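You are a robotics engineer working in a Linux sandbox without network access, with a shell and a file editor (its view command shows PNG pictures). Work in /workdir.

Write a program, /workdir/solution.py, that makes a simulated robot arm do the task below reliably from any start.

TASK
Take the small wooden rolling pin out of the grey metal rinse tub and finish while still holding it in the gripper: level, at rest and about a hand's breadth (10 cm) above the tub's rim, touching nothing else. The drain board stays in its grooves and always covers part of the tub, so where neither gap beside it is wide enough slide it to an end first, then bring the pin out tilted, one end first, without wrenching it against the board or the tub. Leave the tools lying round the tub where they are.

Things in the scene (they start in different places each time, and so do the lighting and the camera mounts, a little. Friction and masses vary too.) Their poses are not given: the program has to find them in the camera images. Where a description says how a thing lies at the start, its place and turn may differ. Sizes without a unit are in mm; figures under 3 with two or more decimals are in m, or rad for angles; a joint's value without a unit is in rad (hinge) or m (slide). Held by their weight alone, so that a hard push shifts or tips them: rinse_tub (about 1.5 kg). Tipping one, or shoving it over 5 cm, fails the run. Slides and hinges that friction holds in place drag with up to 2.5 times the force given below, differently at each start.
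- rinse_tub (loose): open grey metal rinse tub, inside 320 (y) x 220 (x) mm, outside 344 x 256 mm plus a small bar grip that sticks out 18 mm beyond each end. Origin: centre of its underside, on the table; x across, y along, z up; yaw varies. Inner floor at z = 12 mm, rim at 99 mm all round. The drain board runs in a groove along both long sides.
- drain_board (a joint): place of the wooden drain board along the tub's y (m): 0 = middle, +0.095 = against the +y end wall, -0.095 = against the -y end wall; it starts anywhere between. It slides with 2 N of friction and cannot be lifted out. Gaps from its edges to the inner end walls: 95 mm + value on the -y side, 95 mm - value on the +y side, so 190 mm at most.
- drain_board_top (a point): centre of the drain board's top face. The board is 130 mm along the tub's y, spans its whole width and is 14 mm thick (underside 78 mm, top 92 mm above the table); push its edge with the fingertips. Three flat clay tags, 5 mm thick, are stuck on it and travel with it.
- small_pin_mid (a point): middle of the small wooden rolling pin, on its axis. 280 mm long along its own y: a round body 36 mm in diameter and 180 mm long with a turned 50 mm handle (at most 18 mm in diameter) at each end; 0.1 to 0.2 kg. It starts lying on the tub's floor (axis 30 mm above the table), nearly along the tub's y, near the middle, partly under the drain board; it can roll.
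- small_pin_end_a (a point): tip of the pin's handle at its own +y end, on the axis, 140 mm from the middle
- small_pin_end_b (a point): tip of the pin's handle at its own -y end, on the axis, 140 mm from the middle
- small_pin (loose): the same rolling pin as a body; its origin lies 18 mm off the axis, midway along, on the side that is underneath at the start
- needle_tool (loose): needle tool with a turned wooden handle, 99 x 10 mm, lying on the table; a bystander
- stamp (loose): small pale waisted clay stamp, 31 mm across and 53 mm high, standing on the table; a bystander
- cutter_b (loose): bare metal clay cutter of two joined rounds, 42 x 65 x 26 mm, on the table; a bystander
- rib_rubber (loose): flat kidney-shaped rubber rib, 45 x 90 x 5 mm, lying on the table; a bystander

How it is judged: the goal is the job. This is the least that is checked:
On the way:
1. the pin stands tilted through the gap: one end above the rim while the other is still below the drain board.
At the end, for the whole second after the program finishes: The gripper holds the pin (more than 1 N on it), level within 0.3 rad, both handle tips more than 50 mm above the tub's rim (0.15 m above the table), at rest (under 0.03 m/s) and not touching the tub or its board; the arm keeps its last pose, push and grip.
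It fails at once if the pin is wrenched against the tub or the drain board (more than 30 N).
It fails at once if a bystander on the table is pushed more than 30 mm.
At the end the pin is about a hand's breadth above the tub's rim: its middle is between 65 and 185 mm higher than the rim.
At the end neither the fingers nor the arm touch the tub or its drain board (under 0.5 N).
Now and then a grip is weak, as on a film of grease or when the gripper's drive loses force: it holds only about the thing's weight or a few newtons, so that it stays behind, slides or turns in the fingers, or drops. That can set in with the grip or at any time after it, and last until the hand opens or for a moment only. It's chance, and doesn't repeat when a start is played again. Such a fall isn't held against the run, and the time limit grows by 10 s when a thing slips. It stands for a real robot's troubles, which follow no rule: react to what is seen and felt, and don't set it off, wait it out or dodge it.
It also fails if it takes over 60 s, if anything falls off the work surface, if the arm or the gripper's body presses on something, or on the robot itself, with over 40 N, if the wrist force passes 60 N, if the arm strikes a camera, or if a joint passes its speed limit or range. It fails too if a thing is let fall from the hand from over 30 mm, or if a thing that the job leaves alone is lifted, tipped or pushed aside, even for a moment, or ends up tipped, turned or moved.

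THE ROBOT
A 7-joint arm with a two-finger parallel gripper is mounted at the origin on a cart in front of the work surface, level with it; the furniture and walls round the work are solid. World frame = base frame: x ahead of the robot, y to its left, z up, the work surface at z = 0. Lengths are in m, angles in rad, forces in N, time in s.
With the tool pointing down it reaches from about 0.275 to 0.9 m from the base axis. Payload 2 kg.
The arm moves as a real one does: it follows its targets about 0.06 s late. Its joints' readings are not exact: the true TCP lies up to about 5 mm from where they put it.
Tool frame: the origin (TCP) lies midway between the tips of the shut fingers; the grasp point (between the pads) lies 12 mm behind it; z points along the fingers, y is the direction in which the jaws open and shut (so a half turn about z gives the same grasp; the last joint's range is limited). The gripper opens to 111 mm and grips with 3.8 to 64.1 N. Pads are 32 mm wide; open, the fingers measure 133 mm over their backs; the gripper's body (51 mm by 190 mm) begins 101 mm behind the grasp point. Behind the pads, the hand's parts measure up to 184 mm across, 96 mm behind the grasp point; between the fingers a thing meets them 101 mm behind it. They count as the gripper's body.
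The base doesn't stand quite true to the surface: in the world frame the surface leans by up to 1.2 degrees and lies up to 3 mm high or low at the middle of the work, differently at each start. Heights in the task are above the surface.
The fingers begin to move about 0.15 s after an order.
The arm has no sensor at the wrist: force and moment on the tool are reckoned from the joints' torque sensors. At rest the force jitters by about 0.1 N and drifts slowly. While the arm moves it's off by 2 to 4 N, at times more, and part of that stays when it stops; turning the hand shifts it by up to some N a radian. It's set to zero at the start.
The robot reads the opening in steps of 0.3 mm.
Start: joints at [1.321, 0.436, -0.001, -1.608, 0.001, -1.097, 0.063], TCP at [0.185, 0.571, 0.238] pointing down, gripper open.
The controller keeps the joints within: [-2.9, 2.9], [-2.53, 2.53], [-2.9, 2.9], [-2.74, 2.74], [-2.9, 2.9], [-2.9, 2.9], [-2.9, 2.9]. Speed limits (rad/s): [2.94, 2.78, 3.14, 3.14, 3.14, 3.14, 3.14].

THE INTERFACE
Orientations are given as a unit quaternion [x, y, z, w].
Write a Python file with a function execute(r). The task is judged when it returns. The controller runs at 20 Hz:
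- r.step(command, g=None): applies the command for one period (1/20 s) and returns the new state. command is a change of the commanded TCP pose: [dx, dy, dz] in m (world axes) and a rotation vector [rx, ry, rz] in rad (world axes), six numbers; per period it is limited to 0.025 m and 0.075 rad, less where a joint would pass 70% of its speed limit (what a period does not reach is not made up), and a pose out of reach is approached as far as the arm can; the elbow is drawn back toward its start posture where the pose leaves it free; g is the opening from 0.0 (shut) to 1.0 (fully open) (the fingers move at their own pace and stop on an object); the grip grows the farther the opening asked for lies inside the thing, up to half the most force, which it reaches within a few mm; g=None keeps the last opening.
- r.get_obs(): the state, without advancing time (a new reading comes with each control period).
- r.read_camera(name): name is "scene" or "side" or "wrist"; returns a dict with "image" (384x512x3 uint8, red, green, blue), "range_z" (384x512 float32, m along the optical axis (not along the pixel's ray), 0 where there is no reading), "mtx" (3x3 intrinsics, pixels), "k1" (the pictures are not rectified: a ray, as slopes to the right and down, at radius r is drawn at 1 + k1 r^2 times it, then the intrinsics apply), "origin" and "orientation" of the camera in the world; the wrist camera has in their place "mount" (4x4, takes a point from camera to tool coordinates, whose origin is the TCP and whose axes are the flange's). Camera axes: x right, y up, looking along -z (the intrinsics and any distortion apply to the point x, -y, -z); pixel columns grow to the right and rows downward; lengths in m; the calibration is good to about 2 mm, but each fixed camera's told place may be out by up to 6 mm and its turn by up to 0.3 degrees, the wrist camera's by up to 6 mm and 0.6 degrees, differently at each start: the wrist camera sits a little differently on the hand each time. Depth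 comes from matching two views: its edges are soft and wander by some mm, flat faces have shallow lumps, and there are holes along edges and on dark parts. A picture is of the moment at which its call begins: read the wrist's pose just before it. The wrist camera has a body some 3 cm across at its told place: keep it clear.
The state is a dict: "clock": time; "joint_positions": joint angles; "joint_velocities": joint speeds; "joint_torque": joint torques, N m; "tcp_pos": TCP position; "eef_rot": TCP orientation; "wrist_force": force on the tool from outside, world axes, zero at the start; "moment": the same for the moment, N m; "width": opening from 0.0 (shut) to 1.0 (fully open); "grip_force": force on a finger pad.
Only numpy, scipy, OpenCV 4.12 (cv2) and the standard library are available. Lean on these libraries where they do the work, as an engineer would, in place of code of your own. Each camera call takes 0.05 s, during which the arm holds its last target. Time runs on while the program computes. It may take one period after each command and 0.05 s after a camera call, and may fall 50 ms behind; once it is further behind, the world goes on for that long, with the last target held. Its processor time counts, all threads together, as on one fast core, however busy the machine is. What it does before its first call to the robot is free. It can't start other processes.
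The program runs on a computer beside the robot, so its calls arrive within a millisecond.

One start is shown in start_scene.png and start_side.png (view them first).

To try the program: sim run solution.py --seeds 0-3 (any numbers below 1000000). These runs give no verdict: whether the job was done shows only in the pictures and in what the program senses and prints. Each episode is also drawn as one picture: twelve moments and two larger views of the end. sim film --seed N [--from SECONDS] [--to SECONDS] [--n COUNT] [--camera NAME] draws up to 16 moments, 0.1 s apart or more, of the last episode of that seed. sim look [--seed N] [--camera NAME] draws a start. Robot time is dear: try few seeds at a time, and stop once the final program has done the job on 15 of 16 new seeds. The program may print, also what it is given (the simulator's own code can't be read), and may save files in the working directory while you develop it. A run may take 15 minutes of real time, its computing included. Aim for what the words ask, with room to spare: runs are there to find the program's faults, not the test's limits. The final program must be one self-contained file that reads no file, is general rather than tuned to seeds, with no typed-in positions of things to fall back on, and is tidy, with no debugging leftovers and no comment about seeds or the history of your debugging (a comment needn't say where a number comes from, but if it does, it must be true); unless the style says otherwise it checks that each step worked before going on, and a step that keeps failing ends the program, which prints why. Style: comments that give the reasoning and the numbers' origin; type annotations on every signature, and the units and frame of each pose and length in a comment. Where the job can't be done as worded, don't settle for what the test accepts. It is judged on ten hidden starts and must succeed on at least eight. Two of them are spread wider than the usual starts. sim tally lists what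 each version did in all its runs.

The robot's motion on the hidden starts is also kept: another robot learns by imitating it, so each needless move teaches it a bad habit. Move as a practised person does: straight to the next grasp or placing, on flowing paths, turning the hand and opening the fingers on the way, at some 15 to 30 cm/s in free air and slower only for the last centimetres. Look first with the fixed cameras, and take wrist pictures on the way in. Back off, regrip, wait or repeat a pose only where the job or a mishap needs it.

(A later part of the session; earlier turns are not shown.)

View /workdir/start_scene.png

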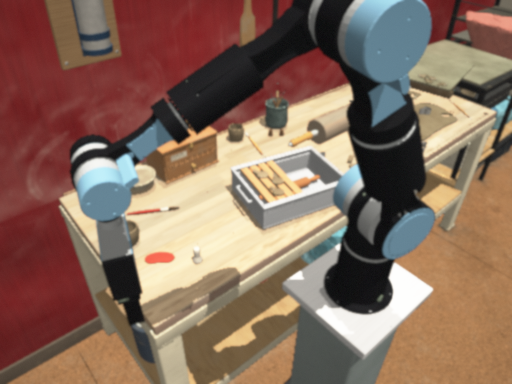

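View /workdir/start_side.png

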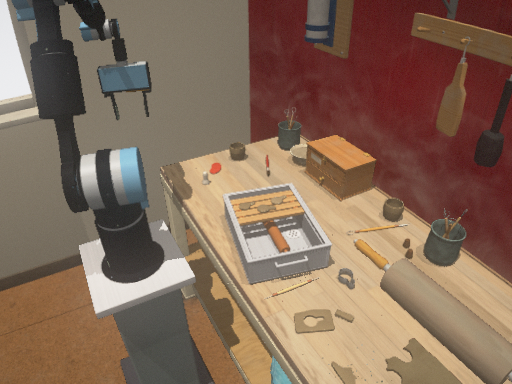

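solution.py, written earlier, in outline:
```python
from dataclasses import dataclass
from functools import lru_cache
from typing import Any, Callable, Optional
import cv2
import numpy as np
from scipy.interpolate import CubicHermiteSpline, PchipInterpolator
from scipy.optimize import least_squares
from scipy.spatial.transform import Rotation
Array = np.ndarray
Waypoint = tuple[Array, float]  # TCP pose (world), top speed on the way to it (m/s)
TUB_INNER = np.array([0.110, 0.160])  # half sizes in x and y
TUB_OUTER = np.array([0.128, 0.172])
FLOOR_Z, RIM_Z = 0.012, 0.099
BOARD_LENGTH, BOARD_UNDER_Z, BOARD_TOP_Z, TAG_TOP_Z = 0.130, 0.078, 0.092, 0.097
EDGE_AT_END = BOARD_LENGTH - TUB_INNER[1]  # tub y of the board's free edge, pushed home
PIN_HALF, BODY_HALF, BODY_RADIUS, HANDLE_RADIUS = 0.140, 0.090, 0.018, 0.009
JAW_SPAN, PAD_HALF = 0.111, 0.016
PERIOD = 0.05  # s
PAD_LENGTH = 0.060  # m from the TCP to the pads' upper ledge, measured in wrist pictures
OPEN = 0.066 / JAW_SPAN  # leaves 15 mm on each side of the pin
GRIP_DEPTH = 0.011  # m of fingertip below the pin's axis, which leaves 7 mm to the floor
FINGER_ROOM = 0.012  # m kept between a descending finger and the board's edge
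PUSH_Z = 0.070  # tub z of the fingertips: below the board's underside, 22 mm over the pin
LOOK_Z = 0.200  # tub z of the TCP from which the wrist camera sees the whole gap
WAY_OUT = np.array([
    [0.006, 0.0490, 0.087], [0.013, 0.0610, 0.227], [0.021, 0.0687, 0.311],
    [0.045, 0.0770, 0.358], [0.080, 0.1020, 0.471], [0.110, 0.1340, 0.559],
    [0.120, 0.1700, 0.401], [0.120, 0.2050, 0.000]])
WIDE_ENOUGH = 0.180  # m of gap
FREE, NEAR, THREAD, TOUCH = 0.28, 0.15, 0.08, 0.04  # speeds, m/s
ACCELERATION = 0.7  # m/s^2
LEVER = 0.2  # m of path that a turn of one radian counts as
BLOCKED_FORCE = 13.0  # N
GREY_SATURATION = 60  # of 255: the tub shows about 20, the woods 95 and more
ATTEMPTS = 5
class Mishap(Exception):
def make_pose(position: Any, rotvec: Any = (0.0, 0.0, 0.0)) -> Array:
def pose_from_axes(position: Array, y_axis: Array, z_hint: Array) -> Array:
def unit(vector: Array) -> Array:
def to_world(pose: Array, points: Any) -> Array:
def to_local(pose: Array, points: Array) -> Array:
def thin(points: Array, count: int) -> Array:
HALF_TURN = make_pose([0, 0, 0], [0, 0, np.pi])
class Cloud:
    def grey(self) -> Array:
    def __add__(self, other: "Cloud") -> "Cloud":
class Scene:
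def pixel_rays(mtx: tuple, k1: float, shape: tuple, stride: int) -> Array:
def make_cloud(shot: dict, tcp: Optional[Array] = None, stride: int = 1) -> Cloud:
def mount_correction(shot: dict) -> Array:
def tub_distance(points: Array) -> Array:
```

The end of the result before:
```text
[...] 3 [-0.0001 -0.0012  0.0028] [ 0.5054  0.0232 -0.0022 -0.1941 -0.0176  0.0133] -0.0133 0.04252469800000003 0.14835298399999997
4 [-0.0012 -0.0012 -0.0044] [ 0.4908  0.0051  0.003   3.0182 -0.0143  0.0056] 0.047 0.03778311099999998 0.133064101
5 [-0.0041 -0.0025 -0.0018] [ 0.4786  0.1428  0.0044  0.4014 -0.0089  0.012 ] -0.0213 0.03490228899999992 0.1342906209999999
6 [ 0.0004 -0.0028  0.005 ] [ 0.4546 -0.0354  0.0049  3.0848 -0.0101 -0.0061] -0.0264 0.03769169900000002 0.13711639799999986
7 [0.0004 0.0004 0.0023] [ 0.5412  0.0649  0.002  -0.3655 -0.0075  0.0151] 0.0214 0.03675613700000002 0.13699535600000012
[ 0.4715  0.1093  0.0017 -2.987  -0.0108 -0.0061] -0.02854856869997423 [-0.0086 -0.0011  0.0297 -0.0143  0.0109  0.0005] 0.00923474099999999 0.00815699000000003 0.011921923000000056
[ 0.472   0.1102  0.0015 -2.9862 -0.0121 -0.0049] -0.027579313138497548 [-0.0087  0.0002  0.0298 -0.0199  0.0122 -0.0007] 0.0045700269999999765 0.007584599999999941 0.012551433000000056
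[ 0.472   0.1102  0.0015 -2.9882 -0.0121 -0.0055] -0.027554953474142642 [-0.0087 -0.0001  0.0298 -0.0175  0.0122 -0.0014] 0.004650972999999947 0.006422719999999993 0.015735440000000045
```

```bash
cd /workdir; cat > wrap.txt <<'E'

import pickle as _pk, time as _t
np.set_printoptions(precision=4,suppress=True,linewidth=200)
def _show(T): return np.r_[T[:3,3],Rotation.from_matrix(T[:3,:3]).as_euler('ZXY')]
class _P:
    def __init__(s,r): s.r=r;s.log=[];s.shots=[];s.o=r.get_obs();s.fault=None
    def get_obs(s): return s.r.get_obs()
    def step(s,c,g=None):
        if s.fault: g=s.fault(s,g)
        s.o=s.r.step(c,g);s.log.append((np.array(c),g,s.o));return s.o
    def read_camera(s,n):
        c=s.r.read_camera(n);s.shots.append((n,s.o,c));return c
_pi=Scene.__init__
def _init(s,*a,**k):
    _pi(s,*a,**k);print('  t=%.2f tub'%_p.o['clock'],_show(s.tub),'edge %.4f pin'%s.edge,_show(np.linalg.inv(s.tub)@s.pin)[:5])
Scene.__init__=_init
_ex=execute
def execute(r):
    global _p
    _p=_P(r);_p.fault=globals().get('_fault')
    try:_ex(_p)
    finally:
        o=_p.o;f='d/r_%d.pkl'%int(abs([c for n,_,c in _p.shots if n=='scene'][0]['origin'][0])*1e6)
        print('  END t=%.2f'%o['clock'],o['tcp_pos'],'w %.4f gf %.1f'%(o['width']*.111,o['grip_force']),f)
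        _pk.dump((_p.log,_p.shots),open(f,'wb'))
E
cat solution.py wrap.txt > dev.py; time sim run dev.py --seeds 0-3
```

```text
seed 0: ran (9.12 s, 0.07 s of it while the program computed)
  peaks (forces smoothed over 0.04 s; joint_speed as a share of its limit): {'wrist_N': 2.66, 'joint_speed': 0.36}
  printed:
      t=0.00 tub [ 0.4753  0.1047  0.0001 -3.0084 -0.0179 -0.0028] edge -0.0323 pin [-0.    0.    0.03  0.    0.  ]
      t=2.62 tub [ 0.4724  0.1095  0.0017 -2.9901 -0.0025 -0.0109] edge -0.0283 pin [-0.0086 -0.0016  0.0299 -0.0114 -0.0051]
    0.25 [0.0033 0.011 ]
    0.65 [-0.3953  0.0166]
    1.05 [-0.0354  0.0114]
    1.45 [-0.0002  0.0111]
    1.85 [0.0014 0.011 ]
    2.25 [0.0013 0.011 ]
    2.65 [0.0005 0.011 ]
    3.05 [-0.0005  0.011 ]
    3.45 [0.0009 0.011 ]
      END t=7.82 [ 0.5011 -0.0073  0.1951] w 0.0351 gf 32.0 d/r_394543.pkl
seed 1: ran (10.33 s, 0.08 s of it while the program computed)
  peaks (forces smoothed over 0.04 s; joint_speed as a share of its limit): {'wrist_N': 6.72, 'joint_speed': 0.4}
  printed:
      t=0.00 tub [ 0.5481  0.016  -0.0059 -0.1019 -0.0015  0.0119] edge 0.0297 pin [-0.    0.    0.03 -0.    0.  ]
      t=2.83 tub [ 0.5389  0.0234 -0.0036 -0.0886 -0.009   0.0221] edge 0.0261 pin [-0.0048  0.0031  0.0296  0.0093  0.0029]
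      t=4.38 tub [ 0.5389  0.0234 -0.0036 -0.0886 -0.009   0.0221] edge -0.0266 pin [-0.005  -0.0089  0.029   0.0037  0.0037]
    0.25 [-0.0383  0.0103]
    0.65 [-0.0452  0.0101]
    1.05 [-0.0468  0.0101]
    1.45 [-0.0477  0.0101]
    1.85 [-0.0469  0.0102]
    2.25 [-0.0474  0.0102]
    2.65 [-0.0464  0.0101]
    3.05 [-0.0468  0.0101]
    3.45 [-0.0465  0.0101]
      END t=9.03 [0.5509 0.1536 0.1906] w 0.0351 gf 32.0 d/r_363055.pkl
seed 2: ran (10.77 s, 0.07 s of it while the program computed)
  peaks (forces smoothed over 0.04 s; joint_speed as a share of its limit): {'wrist_N': 7.97, 'joint_speed': 0.29}
  printed:
      t=0.00 tub [ 0.509   0.0103 -0.0001  2.679  -0.0091  0.009 ] edge 0.0384 pin [-0.    0.    0.03 -0.    0.  ]
      t=3.08 tub [ 0.5073  0.0163 -0.003   2.6826 -0.0095 -0.0018] edge 0.0438 pin [-0.0097  0.009   0.0298 -0.0302  0.0006]
      t=4.78 tub [ 0.5073  0.0163 -0.003   2.6826 -0.0095 -0.0018] edge -0.0293 pin [-0.0099  0.0085  0.0298 -0.0323  0.0009]
    0.25 [-0.0032  0.0115]
    0.65 [-0.3977  0.0168]
    1.05 [-0.0297  0.0117]
    1.45 [-0.0025  0.0115]
    1.85 [-0.0014  0.0115]
    2.25 [-0.0024  0.0115]
    2.65 [-0.0009  0.0115]
    3.05 [-0.0012  0.0115]
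    3.45 [-0.0013  0.0115]
      END t=9.47 [ 0.4628 -0.0955  0.1895] w 0.0351 gf 32.0 d/r_402871.pkl
seed 3: ran (10.13 s, 0.08 s of it while the program computed)
  peaks (forces smoothed over 0.04 s; joint_speed as a share of its limit): {'wrist_N': 3.58, 'joint_speed': 0.49}
  printed:
      t=0.00 tub [ 0.5057  0.0235 -0.0022 -0.1945  0.0132 -0.0194] edge -0.0138 pin [0.   0.   0.03 0.   0.  ]
      t=2.88 tub [ 0.4959  0.0273 -0.0039 -0.183   0.0018 -0.0099] edge -0.0148 pin [-0.0061 -0.005   0.0297  0.0302  0.0025]
      t=4.13 tub [ 0.4959  0.0273 -0.0039 -0.183   0.0018 -0.0099] edge -0.0257 pin [-0.0051 -0.0047  0.0298  0.0354  0.0011]
    0.25 [-0.0015  0.0109]
    0.65 [-0.0007  0.0109]
    1.05 [-0.0003  0.0109]
    1.45 [-0.0007  0.0109]
    1.85 [0.0006 0.0109]
    2.25 [-0.0003  0.0109]
    2.65 [-0.0005  0.0109]
    3.05 [0.     0.0109]
    3.45 [-0.0004  0.0109]
      END t=8.83 [0.5132 0.1532 0.1915] w 0.0351 gf 32.0 d/r_408655.pkl
seed 0 drawn, picture: /workdir/pics/film_13_0.png
seed 1 drawn, picture: /workdir/pics/film_13_1.png
seed 2 drawn, picture: /workdir/pics/film_13_2.png
seed 3 drawn, picture: /workdir/pics/film_13_3.png
4 run

real	0m55.030s
user	0m0.028s
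sys	0m0.015s
```

View /workdir/pics/film_13_1.png

```bash
cd /workdir; cat > lg.py <<'E'
import pickle,sys,numpy as np
from scipy.spatial.transform import Rotation as R
np.set_printoptions(suppress=True,linewidth=200)
log,shots=pickle.load(open(f'd/r_{sys.argv[1]}.pkl','rb'));a,b=map(float,sys.argv[2:4]);p=None
for c,g,o in log:
    if a<=o['clock']<=b and p: print('%.2f'%o['clock'],(c[:3]*1e3).round(1),round(g,2),(o['tcp_pos']*1e3).round(1),'v%.0f'%(np.linalg.norm(o['tcp_pos']-p['tcp_pos'])/(o['clock']-p['clock'])*1e3),o['wrist_force'].round(1),o['moment'].round(2),'%.1f %.1f'%(o['width']*111,o['grip_force']))
    p=o
E
python3 lg.py 363055 2.3 8
cat > t2.py <<'E'
from solution import *
import pickle,sys
np.set_printoptions(precision=4,suppress=True,linewidth=200)
def show(T): return np.r_[T[:3,3],Rotation.from_matrix(T[:3,:3]).as_euler('ZXY')]
ims=[]
for f in sys.argv[1:]:
    log,shots=pickle.load(open(f'd/r_{f}.pkl','rb'))
    ims.append(np.hstack([c['image'][...,::-1] for n,o,c in shots[3:7]]))
cv2.imwrite('pics/a.png',np.vstack(ims))
E
python3 t2.py 394543 363055 402871 408655
```

View /workdir/pics/a.png

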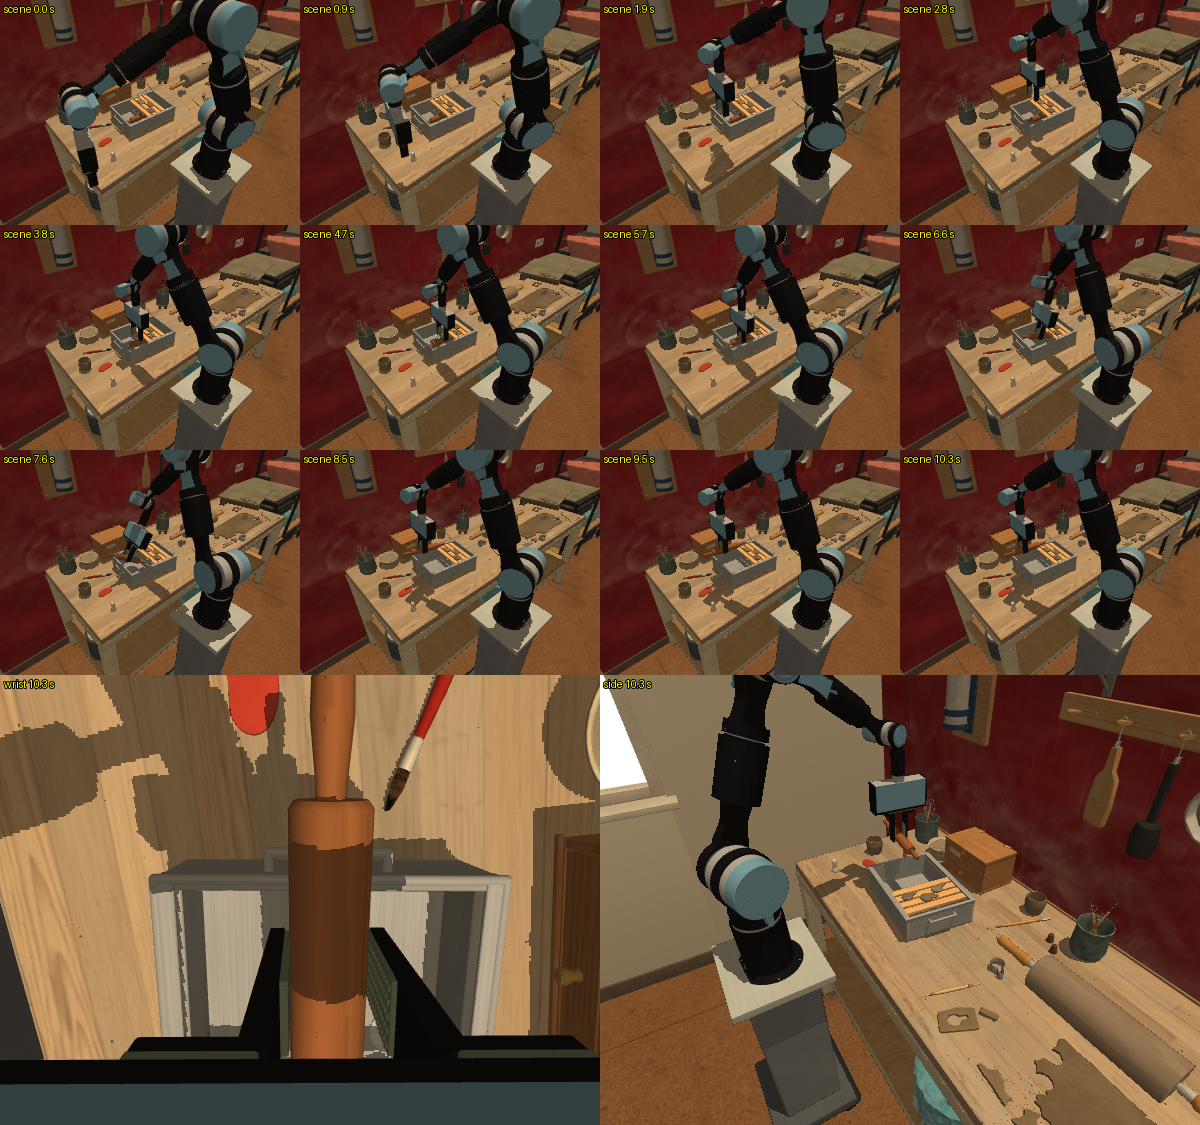

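```text
2.33 [  8.2 -11.   -2.5] 0.59 [493.3 156.3 217.1] v285 [ 1.4  1.1 -0.1] [ 0.01 -0.03 -0.07] 66.1 0.0
2.38 [  8.2 -11.   -2.8] 0.59 [501.6 144.8 214.8] v288 [ 0.5  2.3 -0.4] [-0.    0.    0.05] 66.1 0.0
2.43 [  7.8 -10.4  -3.1] 0.59 [509.8 133.5 212. ] v285 [ 0.5  1.2 -0.1] [-0.01 -0.02  0.03] 66.1 0.0
2.48 [ 6.7 -8.9 -3.1] 0.59 [517.7 122.7 208.9] v273 [0.9 0.7 0.6] [ 0.02 -0.08 -0.  ] 66.1 0.0
2.53 [ 5.6 -7.5 -3. ] 0.59 [524.6 113.1 205.5] v248 [ 0.8  0.3 -0.6] [-0.1  -0.05  0.01] 66.1 0.0
2.58 [ 4.6 -6.1 -2.8] 0.59 [530.3 104.9 202.1] v211 [ 1.6  0.4 -0.4] [-0.09 -0.08 -0.04] 66.1 0.0
2.63 [ 4.9 -6.5 -3.4] 0.59 [534.9  98.3 198.9] v172 [0.2 1.3 0.4] [ 0.03 -0.03  0.05] 66.1 0.0
2.73 [ 3.  -3.9 -4.2] 0.59 [540.6  90.3 193.9] v111 [-0.4  1.1 -0.6] [-0.08  0.04  0.06] 66.1 0.0
2.78 [ 2.  -2.3 -5.4] 0.59 [542.5  89.5 191.6] v62 [-0.3  1.8  0.5] [0.01 0.06 0.04] 66.1 0.0
2.83 [ 1.9 -2.1 -6.9] 0.59 [545.7  89.3 187.8] v99 [0.2 1.8 1.2] [ 0.05 -0.02  0.04] 66.1 0.0
2.88 [ 1.4 -1.8 -7.1] 0.59 [548.4  88.8 181.7] v133 [0.4 0.9 1.2] [ 0.04 -0.06  0.02] 66.1 0.0
2.93 [ 0.5 -1.4 -7.3] 0.59 [549.6  87.7 173.9] v160 [0.7 1.4 1.3] [ 0.1  -0.09  0.01] 66.1 0.0
2.98 [-0.2 -1.  -7.4] 0.59 [549.6  86.1 165.2] v176 [ 0.9  0.9 -0.1] [ 0.   -0.04 -0.02] 66.1 0.0
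3.03 [-0.7 -0.7 -7.4] 0.59 [548.8  84.7 156.5] v178 [ 2.1  1.5 -0.4] [-0.01 -0.07 -0.09] 66.1 0.0
3.08 [-1.1 -0.5 -7.4] 0.59 [547.6  83.8 148.2] v169 [ 0.2  0.7 -0.3] [ 0.01 -0.03  0.03] 66.1 0.0
3.13 [-1.2 -0.3 -7.4] 0.59 [546.2  83.2 140.4] v157 [1.1 1.5 0.4] [ 0.06 -0.06 -0.04] 66.1 0.0
3.18 [-1.3 -0.3 -7.4] 0.59 [544.9  83.  133.2] v148 [0.5 1.1 0. ] [ 0.03 -0.04 -0.01] 66.1 0.0
3.23 [-1.2 -0.4 -7.4] 0.59 [543.7  82.9 126.1] v144 [ 1.2  0.9 -0.4] [ 0.   -0.03 -0.07] 66.1 0.0
3.28 [-0.9 -0.5 -7.4] 0.59 [542.6  82.7 119. ] v143 [0.9 1.5 0.3] [ 0.08 -0.04 -0.03] 66.1 0.0
3.33 [-0.5 -0.8 -7.4] 0.59 [541.7  82.3 111.8] v145 [-0.4  1.7 -0.3] [0.04 0.01 0.07] 66.1 0.0
3.38 [-0.3 -0.7 -7.5] 0.59 [541.1  81.7 104.5] v147 [-0.   0.8  0.7] [ 0.1  -0.03  0.02] 66.1 0.0
3.43 [-0.2 -0.7 -7.5] 0.59 [540.8  81.   97.1] v149 [1.4 1.3 0.4] [ 0.07 -0.08 -0.07] 66.1 0.0
3.48 [-0.2 -0.9 -7.1] 0.59 [540.7  80.2  89.7] v150 [ 1.7  1.7 -0.5] [ 0.02 -0.05 -0.08] 66.1 0.0
3.53 [-0.2 -1.1 -5.4] 0.59 [540.4  79.3  82.4] v146 [ 1.8  1.8 -1.5] [-0.   -0.05 -0.09] 66.1 0.0
3.58 [-0.2 -1.2 -3.6] 0.59 [539.7  78.1  76.1] v128 [ 0.8  2.1 -1.3] [ 0.06 -0.05 -0.01] 66.1 0.0
3.63 [-0.3 -2.5 -3. ] 0.59 [539.1  76.7  71.7] v95 [ 0.8  1.1 -1.2] [ 0.03 -0.02 -0.05] 66.1 0.0
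3.68 [-0.3 -3.2 -2.4] 0.59 [539.   74.6  68.8] v71 [ 0.8  2.3 -1.4] [ 0.04 -0.01 -0.01] 66.1 0.0
3.73 [-0.3 -3.6 -1.5] 0.59 [539.1  71.6  67.1] v69 [ 1.3  2.1 -1. ] [ 0.04 -0.05 -0.06] 66.1 0.0
3.78 [-0.4 -3.8 -0.1] 0.59 [539.1  67.9  66.2] v77 [ 0.8  2.2 -0.5] [ 0.05 -0.05  0.01] 66.1 0.0
3.83 [-0.5 -5.4  0. ] 0.59 [538.8  63.9  65.8] v79 [-0.6  6.6  3. ] [0.98 0.14 0.07] 66.1 2.2
3.88 [-0.6 -7.1  0.1] 0.59 [538.3  59.5  66. ] v90 [ 0.6  6.8 -2.8] [ 1.27  0.01 -0.04] 66.1 2.3
3.93 [-0.7 -7.5  0.1] 0.59 [537.8  53.3  66.1] v123 [ 2.   7.2 -4.2] [ 1.23 -0.16 -0.17] 66.1 2.3
3.98 [-0.6 -7.5  0.1] 0.59 [537.2  45.7  66.4] v153 [ 0.5  6.  -4.3] [ 1.12 -0.06  0.04] 66.1 2.2
4.03 [-0.6 -7.2  0.1] 0.59 [536.5  37.4  66.7] v166 [ 0.7  6.9 -4.7] [1.07 0.01 0.11] 66.1 2.2
4.08 [-0.5 -5.7  0.1] 0.59 [535.8  29.1  67. ] v166 [ 1.3  5.6 -5.4] [0.85 0.05 0.05] 66.1 2.0
4.13 [-0.3 -3.9  0. ] 0.59 [535.3  22.   67.2] v144 [ 0.8  3.3 -3.7] [0.84 0.08 0.04] 66.1 1.9
4.18 [-0.2 -2.3  0. ] 0.59 [535.   16.8  67.4] v105 [ 1.2  3.2 -3.5] [ 0.77  0.02 -0.  ] 66.1 1.8
4.23 [-0.2 -2.   0. ] 0.59 [534.9  13.9  67.5] v58 [ 0.8  3.4 -3.8] [ 0.68  0.01 -0.04] 66.1 1.6
4.28 [-0.2 -1.8  0. ] 0.59 [535.   12.6  67.5] v24 [-0.2  5.4 -1.1] [ 0.91  0.08 -0.09] 66.1 1.9
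4.38 [0. 0. 0.] 0.59 [534.9  12.2  67.5] v5 [-1.1  4.9 -1.9] [ 0.66  0.13 -0.05] 66.1 1.3
4.43 [ 0.   0.6 -0.6] 0.59 [534.9  12.2  67.4] v2 [-1.4  3.3  0.5] [ 0.39  0.32 -0.04] 66.1 0.9
4.48 [ 0.   1.8 -1.8] 0.59 [535.4  12.4  67.1] v13 [ 0.5  0.4 -0.2] [-0.06 -0.01 -0.01] 66.1 0.0
4.53 [ 0.   2.9 -3.1] 0.59 [536.4  13.6  66.2] v37 [0.6 0.5 0. ] [-0.08 -0.01  0.02] 66.1 0.0
4.58 [ 0.   3.8 -4.7] 0.59 [537.1  16.1  63.8] v70 [0.5 0.3 1.4] [-0.01 -0.03  0.02] 66.1 0.0
4.63 [ 0.   3.3 -5.8] 0.59 [537.2  19.9  59.7] v111 [0.9 0.6 1.1] [ 0.04 -0.04 -0.03] 66.1 0.0
4.68 [ 0.   1.2 -5. ] 0.59 [536.8  24.   54.2] v138 [ 0.1  1.8 -0.3] [0.07 0.01 0.03] 66.1 0.0
4.73 [ 0.   0.  -4.1] 0.59 [535.8  26.9  48.4] v131 [ 1.   2.3 -0.1] [ 0.15 -0.01 -0.05] 66.1 0.0
4.78 [-0. -0. -4.] 0.59 [534.9  28.   43.2] v109 [ 0.7  1.5 -0.4] [ 0.07  0.03 -0.04] 66.1 0.0
4.83 [-0. -0. -4.] 0.59 [534.8  27.9  38.5] v94 [0.9 1.3 1. ] [ 0.13 -0.04 -0.04] 66.1 0.0
4.88 [-0. -0. -4.] 0.59 [535.1  27.4  34.1] v88 [1.  0.7 0.7] [ 0.1  -0.04 -0.05] 66.1 0.0
4.93 [-0. -0. -4.] 0.59 [535.3  26.8  30. ] v83 [ 0.5  0.9 -0.2] [ 0.   -0.02 -0.01] 66.1 0.0
4.98 [-0. -0. -4.] 0.59 [535.3  26.3  26. ] v81 [ 0.4 -0.1  0.5] [ 0.05 -0.03 -0.04] 66.1 0.0
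5.03 [-0.  -0.  -3.9] 0.59 [535.2  26.   22.1] v79 [1.  1.3 1.1] [ 0.11 -0.06 -0.03] 66.1 0.0
5.08 [-0.  -0.  -2.4] 0.0 [535.   25.9  18.2] v77 [ 0.6  1.7 -0.1] [ 0.07 -0.03  0.01] 66.1 0.0
5.13 [-0.  -0.  -0.7] 0.0 [534.5  25.9  15.2] v62 [1.7 1.5 0.1] [ 0.12 -0.07 -0.06] 66.1 0.0
5.18 [0. 0. 0.] 0.0 [534.   25.8  13.7] v33 [0.5 1.7 0.3] [ 0.12 -0.04 -0.  ] 66.1 0.0
5.23 [0. 0. 0.] 0.0 [533.9  25.9  13.6] v2 [1.2 2.2 1.1] [ 0.13 -0.07 -0.01] 59.8 0.0
5.28 [0. 0. 0.] 0.0 [534.1  26.   13.9] v8 [1.1 1.9 0.3] [ 0.08 -0.05 -0.02] 48.1 0.0
5.33 [0. 0. 0.] 0.0 [534.5  26.2  14.4] v13 [ 2.2  1.5 -0.1] [0.06 0.25 0.05] 35.4 28.5
5.38 [0. 0. 0.] 0.0 [534.7  26.3  14.9] v10 [ 1.1  1.5 -0.3] [ 0.11 -0.08 -0.  ] 35.1 32.0
5.43 [0. 0. 0.] 0.0 [534.9  26.5  15.1] v7 [ 0.6  0.7 -0.4] [ 0.11 -0.04 -0.01] 35.1 32.0
5.48 [0.1 0.6 0.7] 0.0 [535.   26.6  15.3] v5 [ 0.4  0.9 -0.8] [ 0.09 -0.02 -0.  ] 35.1 32.0
5.53 [0.1 1.4 1.8] 0.0 [534.7  27.   15.7] v12 [ 1.3  1.3 -1.3] [ 0.06 -0.05 -0.05] 35.1 32.1
5.58 [0.2 2.2 2.7] 0.0 [533.7  28.2  16.8] v38 [-0.3  0.  -1.7] [-0.02  0.03 -0.01] 35.1 32.0
5.63 [0.2 2.2 2.8] 0.0 [533.3  30.6  19. ] v68 [ 0.1  0.4 -1.6] [ 0.03  0.05 -0.02] 35.1 32.0
5.68 [0.2 2.1 2.7] 0.0 [534.1  33.4  22.2] v85 [ 0.5  1.6 -1.2] [ 0.08 -0.01 -0.01] 35.1 32.0
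5.73 [0.3 3.  3.9] 0.0 [535.3  36.   25.7] v91 [ 1.   1.6 -0.6] [ 0.08 -0.1  -0.01] 35.1 32.1
5.83 [0.3 2.7 3.7] 0.0 [537.7  38.6  32.2] v73 [ 1.9  0.8 -1.6] [-0.17 -0.12 -0.03] 35.1 32.1
5.88 [0.2 1.6 2.3] 0.0 [537.2  39.3  34.3] v47 [-0.1 -4.2 -3.2] [-1.51  0.1   0.  ] 35.1 32.1
5.93 [0.2 1.4 2.1] 0.0 [536.4  40.4  36.5] v51 [-0.5 -4.1 -2.9] [-1.45  0.18  0.03] 35.1 32.0
5.98 [0.1 1.1 1.9] 0.0 [536.8  41.6  38.7] v51 [-1.9 -4.9 -3.1] [-1.44  0.23  0.13] 35.1 32.0
6.03 [0.1 1.  1.7] 0.0 [537.6  42.7  40.9] v51 [ 0.6 -4.6 -1.9] [-1.33  0.12 -0.03] 35.1 32.1
6.08 [0.1 0.9 1.6] 0.0 [538.2  43.7  42.8] v44 [ 0.7 -4.2 -2.1] [-1.35  0.11 -0.02] 35.1 32.1
6.13 [0.2 1.3 2.3] 0.0 [538.5  44.6  44.5] v38 [-0.1 -4.8 -3.7] [-1.67  0.14  0.03] 35.1 32.1
6.23 [0.2 1.4 2.3] 0.0 [539.1  45.4  47.6] v32 [ 1.   0.1 -1.8] [-0.41 -0.04  0.  ] 35.1 32.0
6.28 [0.1 1.2 1.6] 0.0 [539.1  46.9  48.8] v40 [-1.1 -5.  -4.4] [-1.76  0.2   0.07] 35.1 32.0
6.33 [0.2 1.3 1.7] 0.0 [538.8  48.1  50.3] v38 [-0.4 -4.8 -3.4] [-1.62  0.17  0.  ] 35.1 32.1
6.38 [0.2 1.3 1.6] 0.0 [538.9  48.9  51.8] v36 [-0.4 -5.7 -2.8] [-1.61  0.18  0.  ] 35.1 32.1
6.43 [0.2 1.5 1.6] 0.0 [539.1  50.3  53.6] v45 [ 1.3  1.1 -2.7] [-0.48  0.04 -0.04] 35.1 32.1
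6.48 [0.2 1.7 1.7] 0.0 [539.5  52.5  55.4] v58 [ 2.  -0.  -2.6] [-0.45  0.06 -0.16] 35.1 32.1
6.53 [0.4 3.4 2.6] 0.0 [539.8  54.7  57.2] v57 [ 1.3  0.3 -2.6] [-0.52  0.04 -0.09] 35.1 32.1
6.63 [0.5 4.8 2.2] 0.0 [540.6  57.7  60.1] v42 [ 1.8 -1.2 -2. ] [-0.65  0.01 -0.11] 35.1 32.1
6.68 [0.3 3.6 1.2] 0.0 [540.6  60.4  61.2] v59 [ 0.3 -0.7 -2.3] [-0.6   0.05 -0.01] 35.1 32.1
6.73 [0.3 3.7 1.1] 0.0 [540.4  65.   62.4] v94 [ 0.7 -0.  -2.4] [-0.52  0.08 -0.07] 35.1 32.1
6.78 [0.3 3.7 1.1] 0.0 [540.4  69.7  63.4] v96 [ 1.3  0.7 -1.9] [-0.5   0.05 -0.08] 35.1 32.1
6.83 [0.3 3.6 1.2] 0.0 [540.3  74.4  64.3] v97 [ 0.4  1.1 -2.3] [-0.52  0.06  0.01] 35.1 32.1
6.88 [0.3 3.5 1.4] 0.0 [540.2  79.1  65.3] v95 [ 1.   0.6 -2.5] [-0.54  0.07 -0.07] 35.1 32.0
6.93 [0.6 6.1 3.1] 0.0 [540.   83.8  66.6] v97 [ 1.8 -0.3 -2.4] [-0.62  0.06 -0.14] 35.1 32.0
7.03 [0.8 8.1 5.2] 0.0 [540.5  92.7  70.5] v98 [ 0.9 -1.6 -4.3] [-0.86  0.07 -0.07] 35.1 32.0
7.08 [0.6 5.3 3.9] 0.0 [540.9  98.4  73.8] v132 [ 0.5  0.1 -3. ] [-0.65  0.08 -0.03] 35.1 32.0
7.13 [0.5 5.1 4.1] 0.0 [541.4 104.6  78.2] v153 [ 0.2  0.8 -1.8] [-0.53  0.07 -0.  ] 35.1 32.1
7.18 [0.5 5.1 4.3] 0.0 [542.3 109.6  82.7] v136 [ 0.3  0.6 -3. ] [-0.68  0.08 -0.02] 35.1 32.1
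7.23 [0.5 5.  4.4] 0.0 [543.2 114.1  87.2] v127 [ 1.2  0.2 -2.4] [-0.69  0.08 -0.07] 35.1 32.0
7.28 [0.6 5.1 4.5] 0.0 [544.  118.4  91.7] v125 [ 0.1 -0.1 -2.6] [-0.73  0.07  0.01] 35.1 32.1
7.33 [0.8 7.5 6.7] 0.0 [544.6 123.3  96.4] v137 [ 0.9 -0.8 -3.1] [-0.87  0.08 -0.05] 35.1 32.1
7.43 [0.8 7.4 7. ] 0.0 [546.  132.2 104.9] v124 [ 0.4 -0.9 -4.4] [-1.07  0.08  0.01] 35.1 32.1
7.48 [0.5 4.7 5.1] 0.0 [546.3 137.  109.2] v130 [ 0.8  0.7 -2. ] [-0.76  0.08 -0.04] 35.1 32.0
7.53 [0.5 4.3 5.5] 0.0 [546.4 142.4 114.4] v151 [ 0.5  0.7 -4. ] [-0.85  0.16 -0.03] 35.1 32.0
7.58 [0.4 3.  5.1] 0.0 [546.9 146.5 119.7] v134 [ 1.   0.5 -3.3] [-0.82  0.15 -0.07] 35.1 32.0
7.63 [0.3 1.9 4.5] 0.0 [547.7 148.9 124.8] v114 [ 2.3 -0.7 -2.9] [-0.83  0.15 -0.2 ] 35.1 32.1
7.68 [0.3 2.  5.3] 0.0 [548.6 150.4 129.7] v104 [ 1.2 -0.1 -2.7] [-0.83  0.09 -0.08] 35.1 32.0
7.73 [0.4 2.7 8.3] 0.0 [549.  150.7 134.5] v95 [ 1.1 -0.5 -4.3] [-0.95  0.12 -0.08] 35.1 32.1
7.83 [0.3 1.9 7.3] 0.0 [550.5 155.4 146.4] v129 [ 0.9  1.6 -3.3] [-0.64  0.05 -0.03] 35.1 32.0
7.88 [0.2 0.9 4.5] 0.0 [550.  156.1 150.8] v90 [ 0.6 -1.4 -3.2] [-0.82  0.13 -0.07] 35.1 32.0
7.93 [0.1 0.4 4.2] 0.0 [550.  157.2 156. ] v106 [ 1.4 -0.5 -2. ] [-0.66  0.09 -0.1 ] 35.1 32.0
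7.98 [0.1 0.  3.9] 0.0 [550.3 159.  161.2] v109 [ 1.5  0.5 -1.1] [-0.5   0.04 -0.1 ] 35.1 32.0
```

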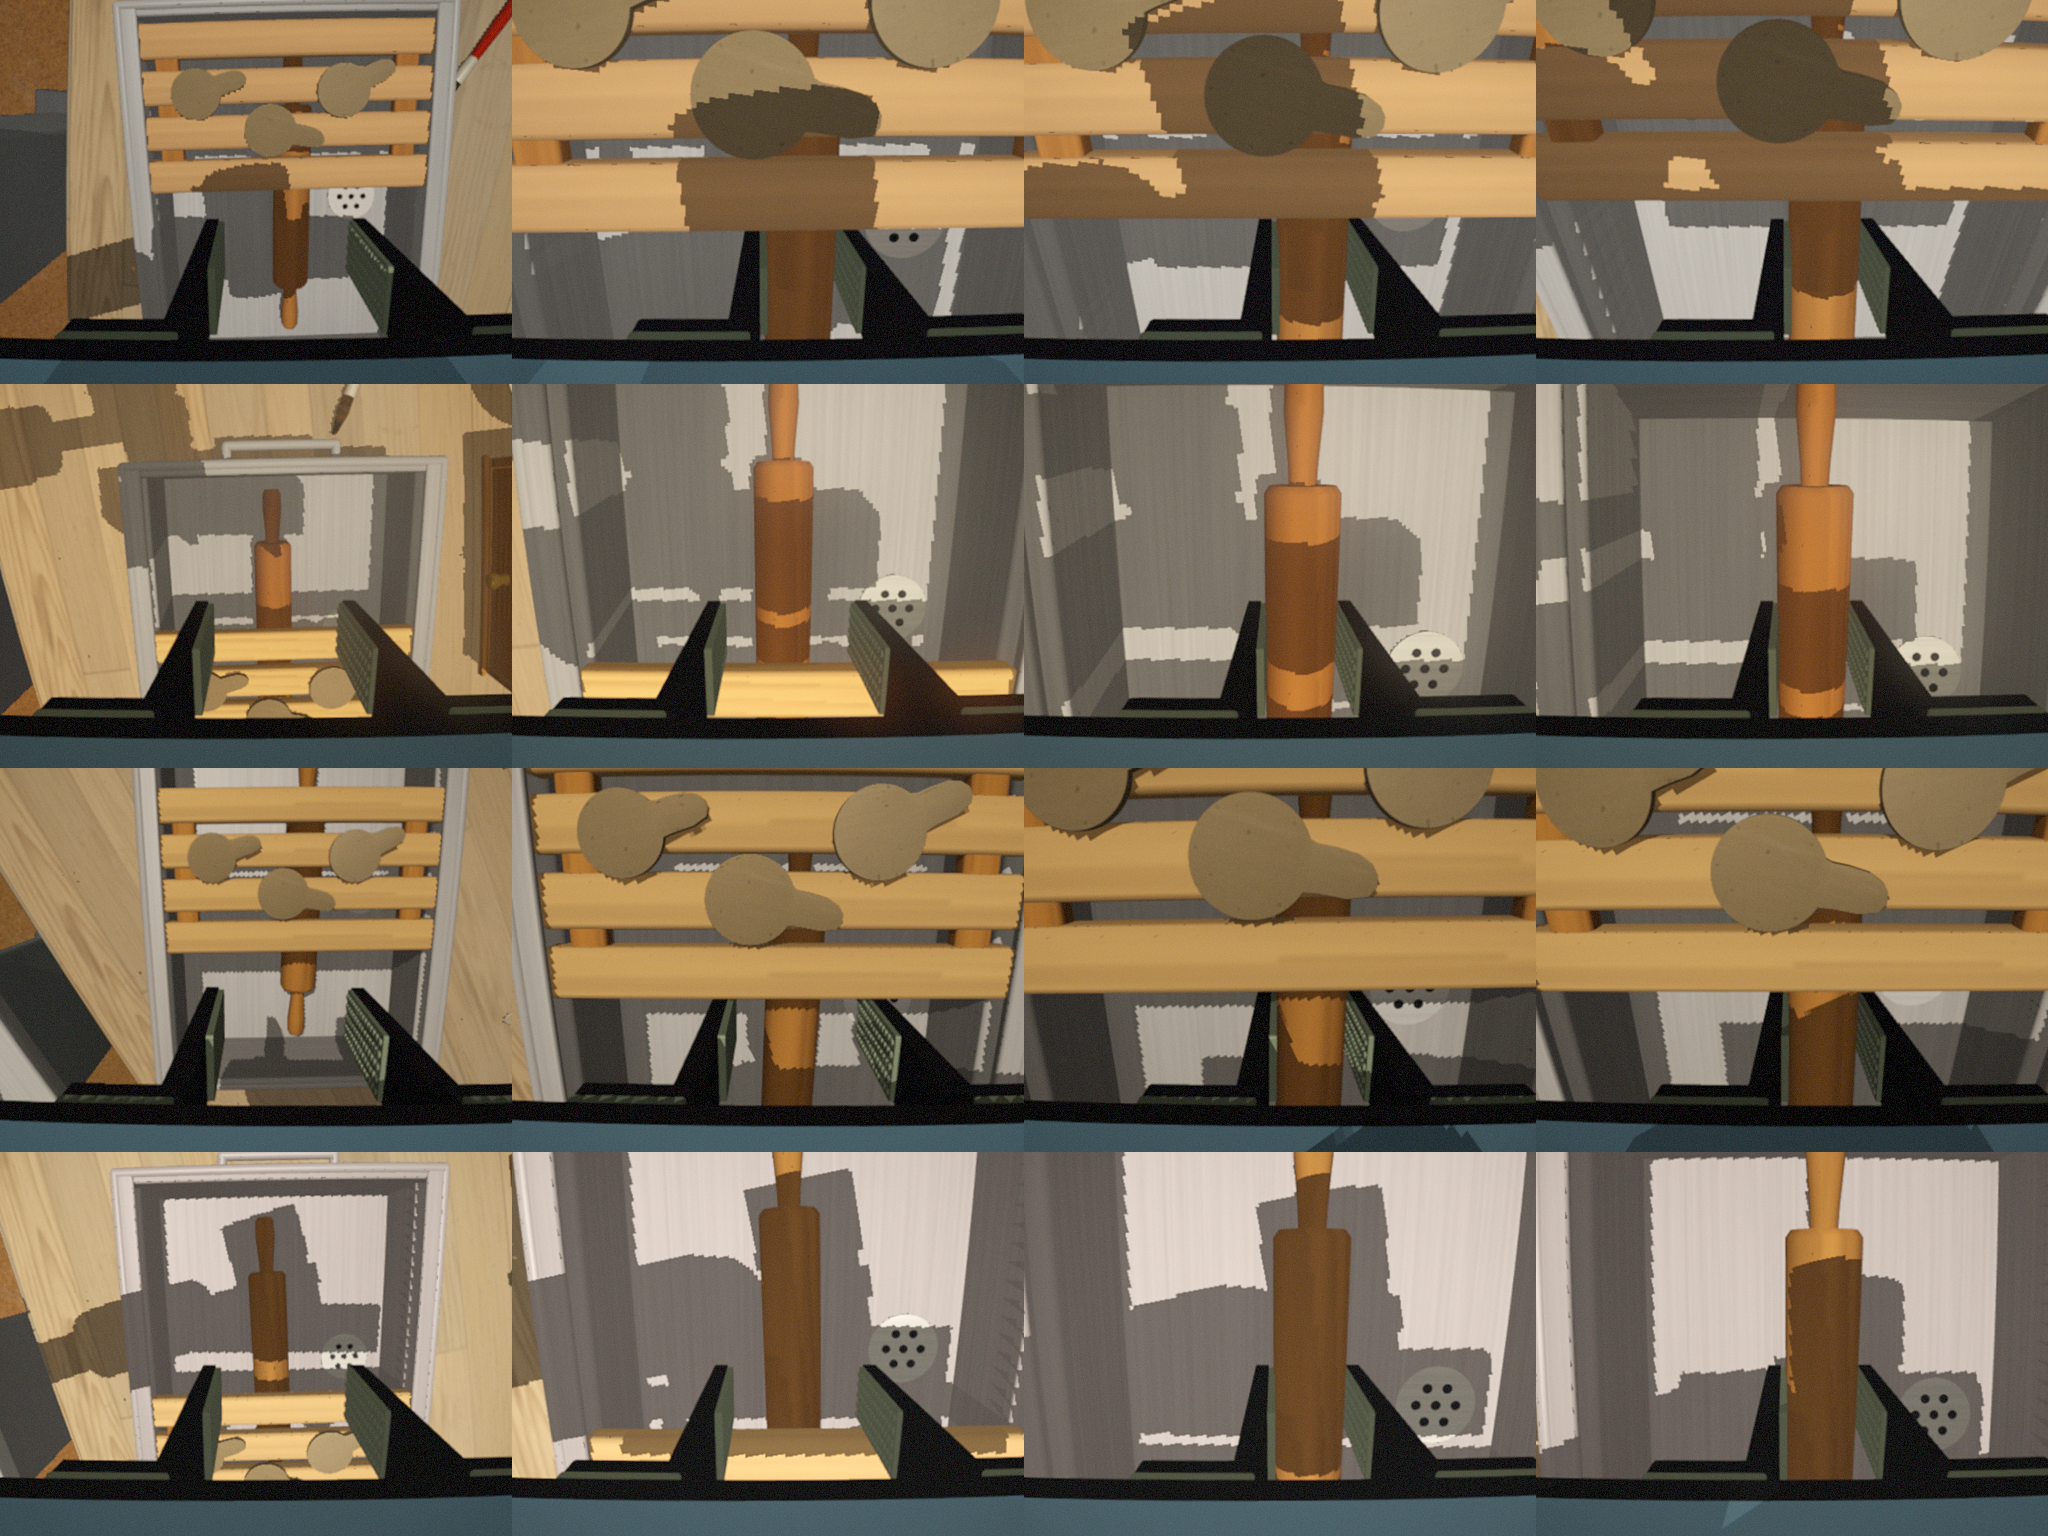

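```bash
cd /workdir; cat > t3.py <<'E'
from solution import *
import pickle,sys
np.set_printoptions(precision=4,suppress=True,linewidth=200)
def show(T): return np.r_[T[:3,3],Rotation.from_matrix(T[:3,:3]).as_euler('ZXY')]
for f in sys.argv[1:]:
    log,shots=pickle.load(open(f'd/r_{f}.pkl','rb'));m=mount_correction(shots[0][2]);print(f,m[:3,3])
    T=find_tub(make_cloud(shots[1][2])+make_cloud(shots[2][2]));T0=None;F=T
    for n,o,c in shots[3:]:
        if n!='wrist':continue
        cl=make_cloud(c,make_pose(o['tcp_pos'],Rotation.from_quat(o['eef_rot']).as_rotvec())@m,2)
        try:
            T=fit_tub(cl,T)
            if T0 is None:T0=T;print('fixed',show(np.linalg.inv(T0)@F))
            print('%.2f'%o['clock'],show(np.linalg.inv(T0)@T),end=' ');print(round(board_edge(cl,T),4))
        except Mishap as e:print('%.2f'%o['clock'],e)
E
python3 t3.py 394543 363055 402871 408655; python3 lg.py 402871 3.9 4.9;python3 lg.py 408655 3.6 4.3; sim film --seed 1 --from 3.6 --to 4.5 --n 4 --camera side
```

```text
394543 [ 0.0032 -0.0027  0.002 ]
fixed [-0.0022  0.0053 -0.0016 -0.0182 -0.0157  0.0081]
2.42 [ 0.  0. -0. -0.  0.  0.] -0.0283
4.52 too little of the tub is in view
4.92 too little of the tub is in view
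5.32 too little of the tub is in view
5.72 [-0.0002 -0.0005  0.0002 -0.0006 -0.0037 -0.0036] -0.0273
6.12 [ 0.0005 -0.0002  0.     -0.0037 -0.003  -0.005 ] -0.0272
6.52 [ 0.0012  0.0001 -0.0002 -0.0029 -0.0025 -0.005 ] 0.0144
6.92 [ 0.0019  0.0002 -0.0003  0.0003 -0.0034 -0.0036] 6.92 the drain board is not in view
7.32 [ 0.0022 -0.0002 -0.0003  0.0031 -0.0046 -0.0012] 7.32 the drain board is not in view
7.72 [ 0.0017 -0.0004 -0.0004  0.0006 -0.0047 -0.001 ] -0.0262
363055 [0.0023 0.0029 0.0019]
fixed [ 0.0099 -0.0065 -0.0022 -0.0131  0.0078 -0.0101]
2.63 [-0.  0.  0. -0.  0. -0.] 0.0261
4.28 too little of the tub is in view
5.73 too little of the tub is in view
6.13 [ 0.0009 -0.029  -0.0001 -0.0034 -0.001  -0.0055] 0.118
6.53 [ 0.0008 -0.0274 -0.0001 -0.0038  0.0003 -0.0022] 0.1121
6.93 [ 0.0012 -0.0268  0.0002 -0.0046  0.001  -0.0042] 0.0969
7.33 [ 0.0018 -0.0269  0.0003 -0.004   0.0015 -0.0046] 7.33 the drain board is not in view
7.73 [ 0.0023 -0.0149 -0.0001 -0.0048  0.0034 -0.0049] 7.73 the drain board is not in view
8.13 [ 0.0026 -0.0119 -0.0002 -0.0042  0.0042 -0.0034] 8.13 the drain board is not in view
8.53 [ 0.0027 -0.0132  0.0004 -0.0015 -0.     -0.0005] 8.53 the drain board is not in view
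8.93 [ 0.0026 -0.0136  0.0003  0.      0.0005  0.0003] 8.93 the drain board is not in view
402871 [ 0.0045 -0.0021  0.    ]
fixed [-0.0041  0.0046  0.0029 -0.0036  0.0005  0.0109]
2.88 [ 0.  0.  0. -0.  0.  0.] 0.0438
4.67 too little of the tub is in view
6.17 too little of the tub is in view
6.58 too little of the tub is in view
6.97 too little of the tub is in view
7.38 [ 0.0006 -0.0002  0.0002  0.0001 -0.0005 -0.0006] -0.0286
7.78 [ 0.0008  0.      0.0003  0.0026 -0.0021 -0.0004] -0.0294
8.18 [ 0.0009  0.0005 -0.0001  0.0028  0.0008 -0.0016] 8.18 the drain board is not in view
8.57 [ 0.0007  0.0004 -0.0001  0.0019 -0.0006 -0.0008] 8.57 the drain board is not in view
8.97 [ 0.0006  0.     -0.0003  0.0003 -0.     -0.0005] 8.97 the drain board is not in view
9.38 [ 0.0006 -0.0003 -0.0001  0.0004 -0.0013 -0.0004] -0.0286
408655 [-0.0001 -0.0012  0.0028]
fixed [ 0.0103 -0.002   0.0016 -0.0116  0.0113 -0.0095]
2.68 [-0. -0.  0.  0.  0. -0.] -0.0148
4.03 too little of the tub is in view
5.53 too little of the tub is in view
5.93 too little of the tub is in view
6.33 [ 0.0003 -0.0007  0.0004  0.0025  0.0032 -0.0029] 0.0573
6.73 [ 0.0008 -0.0008  0.0005  0.0029  0.0026 -0.003 ] 0.0718
7.13 [ 0.0012 -0.001   0.0005  0.0037  0.0032 -0.0036] 7.13 the drain board is not in view
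7.53 [ 0.0018 -0.0012  0.0004  0.0051  0.0039 -0.0039] 7.53 the drain board is not in view
7.93 [ 0.0019  0.0011  0.0003  0.0042  0.003  -0.0028] 7.93 the drain board is not in view
8.33 [ 0.0011  0.0014  0.0005 -0.001   0.0014 -0.0007] 8.33 the drain board is not in view
8.73 [ 0.0011  0.0013  0.0004  0.0005  0.0017 -0.0001] 8.73 the drain board is not in view
3.92 [ 1.1  2.3 -3. ] 0.59 [484.1 -50.6  71.6] v88 [-0.5 -1.2 -0.1] [-0.03  0.01 -0.07] 66.1 0.0
3.98 [ 1.4  2.9 -2.3] 0.59 [485.2 -48.8  68.9] v67 [ 0.4 -0.9 -0.6] [-0.02  0.01 -0.02] 66.1 0.0
4.03 [ 1.6  3.3 -1.4] 0.59 [486.5 -46.2  67.1] v69 [-0.1 -2.1 -1.2] [ 0.04  0.08 -0.1 ] 66.1 0.0
4.08 [ 1.8  3.6 -0.1] 0.59 [488.  -43.1  66.2] v72 [-1.3 -5.6  5.3] [-0.86  0.58  0.2 ] 66.1 2.3
4.12 [2.5 5.1 0. ] 0.59 [489.6 -40.   66.2] v70 [-4.5 -6.6  0.9] [-1.03  0.68  0.13] 66.1 2.7
4.17 [3.2 6.5 0. ] 0.59 [492.  -35.3  66.6] v104 [-4.  -6.4 -5.3] [-1.21  0.51  0.13] 66.1 2.7
4.22 [3.3 6.7 0.1] 0.59 [495.1 -29.1  67. ] v139 [-2.6 -5.5 -5.4] [-1.23  0.47  0.21] 66.1 2.7
4.28 [3.3 6.7 0.1] 0.59 [498.8 -22.   67.2] v161 [-2.2 -5.8 -5. ] [-1.2   0.36  0.15] 66.1 2.6
4.33 [3.3 6.7 0.1] 0.59 [502.5 -14.5  67.4] v167 [-0.9 -5.5 -6.1] [-1.13  0.42  0.19] 66.1 2.6
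4.38 [3.3 6.7 0.1] 0.59 [506.2  -7.3  67.4] v162 [-0.9 -5.6 -3.5] [-1.14  0.32  0.17] 66.1 2.6
4.42 [3.3 6.7 0.1] 0.59 [509.7  -0.3  67.5] v155 [-2.5 -5.4 -3.6] [-1.15  0.26  0.11] 66.1 2.6
4.47 [2.7 5.5 0.1] 0.59 [513.1   6.3  67.6] v150 [-0.6 -5.3 -3.5] [-1.09  0.28  0.16] 66.1 2.5
4.53 [1.9 3.9 0. ] 0.59 [516.1  12.4  67.7] v136 [-1.6 -5.  -0.7] [-0.99  0.18  0.08] 66.1 2.4
4.58 [1.2 2.4 0. ] 0.59 [518.5  17.1  67.7] v106 [-1.  -3.4  2.1] [-0.85  0.25  0.16] 66.1 2.3
4.62 [0.9 1.8 0. ] 0.59 [520.   20.1  67.7] v66 [-1.3 -4.6  2.1] [-0.73  0.39  0.09] 66.1 2.2
4.67 [0.9 1.9 0. ] 0.59 [520.7  21.6  67.7] v33 [-1.5 -5.5  1.8] [-0.8   0.41  0.09] 66.1 2.3
4.78 [0.1 0.2 0. ] 0.59 [521.2  22.7  67.7] v13 [-0.5 -4.8  1.6] [-0.76  0.49  0.15] 66.1 2.2
4.83 [-0.4 -0.8 -0.5] 0.59 [521.2  22.6  67.6] v2 [-1.9 -3.1  2.8] [-0.4   0.76  0.16] 66.1 1.7
4.88 [-1.  -2.1 -1.3] 0.59 [521.3  22.5  67.3] v8 [ 0.4 -1.   0.5] [ 0.05  0.18 -0.01] 66.1 0.2
3.63 [-0.1 -1.2 -3.4] 0.59 [490.8  41.4  76.5] v124 [-0.8 -1.1 -3.4] [-0.16  0.11  0.01] 66.1 0.0
3.68 [-0.4 -2.5 -3. ] 0.59 [490.2  40.   72.2] v91 [-0.4 -0.9 -2. ] [-0.1   0.08  0.  ] 66.1 0.0
3.73 [-0.6 -3.2 -2.4] 0.59 [490.   37.8  69.3] v72 [-0.   1.4 -1.2] [0.08 0.04 0.02] 66.1 0.0
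3.78 [-0.7 -3.6 -1.4] 0.59 [489.9  34.7  67.5] v72 [ 0.  -0.8 -1. ] [-0.06  0.02 -0.01] 66.1 0.0
3.83 [-0.7 -3.7 -0.1] 0.59 [489.4  30.9  66.5] v80 [-0.3  0.2 -1.5] [-0.04  0.05  0.01] 66.1 0.0
3.88 [-0.7 -3.5 -0. ] 0.59 [488.7  27.   66.1] v79 [-0.2  1.8  1.3] [0.43 0.02 0.1 ] 66.1 1.2
3.93 [-0.4 -2.1 -0. ] 0.59 [488.   23.4  66.2] v75 [ 0.8  1.1 -4.2] [0.45 0.03 0.08] 66.1 1.3
3.98 [-0.4 -2.  -0. ] 0.59 [487.5  20.3  66.5] v63 [-0.5  2.1 -3.6] [0.53 0.14 0.12] 66.1 1.3
4.03 [-0.3 -1.6 -0. ] 0.59 [487.2  18.   66.8] v45 [-0.9  2.1 -3.3] [0.54 0.18 0.12] 66.1 1.2
4.13 [0. 0. 0.] 0.59 [486.9  16.2  67. ] v19 [-1.5  1.4 -2. ] [0.5  0.26 0.11] 66.1 1.1
4.18 [ 0.2  0.6 -0.5] 0.59 [487.1  16.2  67. ] v4 [-1.  -0.1 -0.8] [-0.01  0.13  0.02] 66.1 0.1
4.23 [ 0.5  1.9 -1.5] 0.59 [487.6  16.5  66.9] v12 [-0.9 -1.  -0. ] [-0.1   0.09  0.01] 66.1 0.0
4.28 [ 0.8  3.1 -2.7] 0.59 [488.1  18.1  66.1] v37 [-1.4 -1.4 -0. ] [-0.15  0.12  0.02] 66.1 0.0
picture: /workdir/pics/part_0_1.png
```

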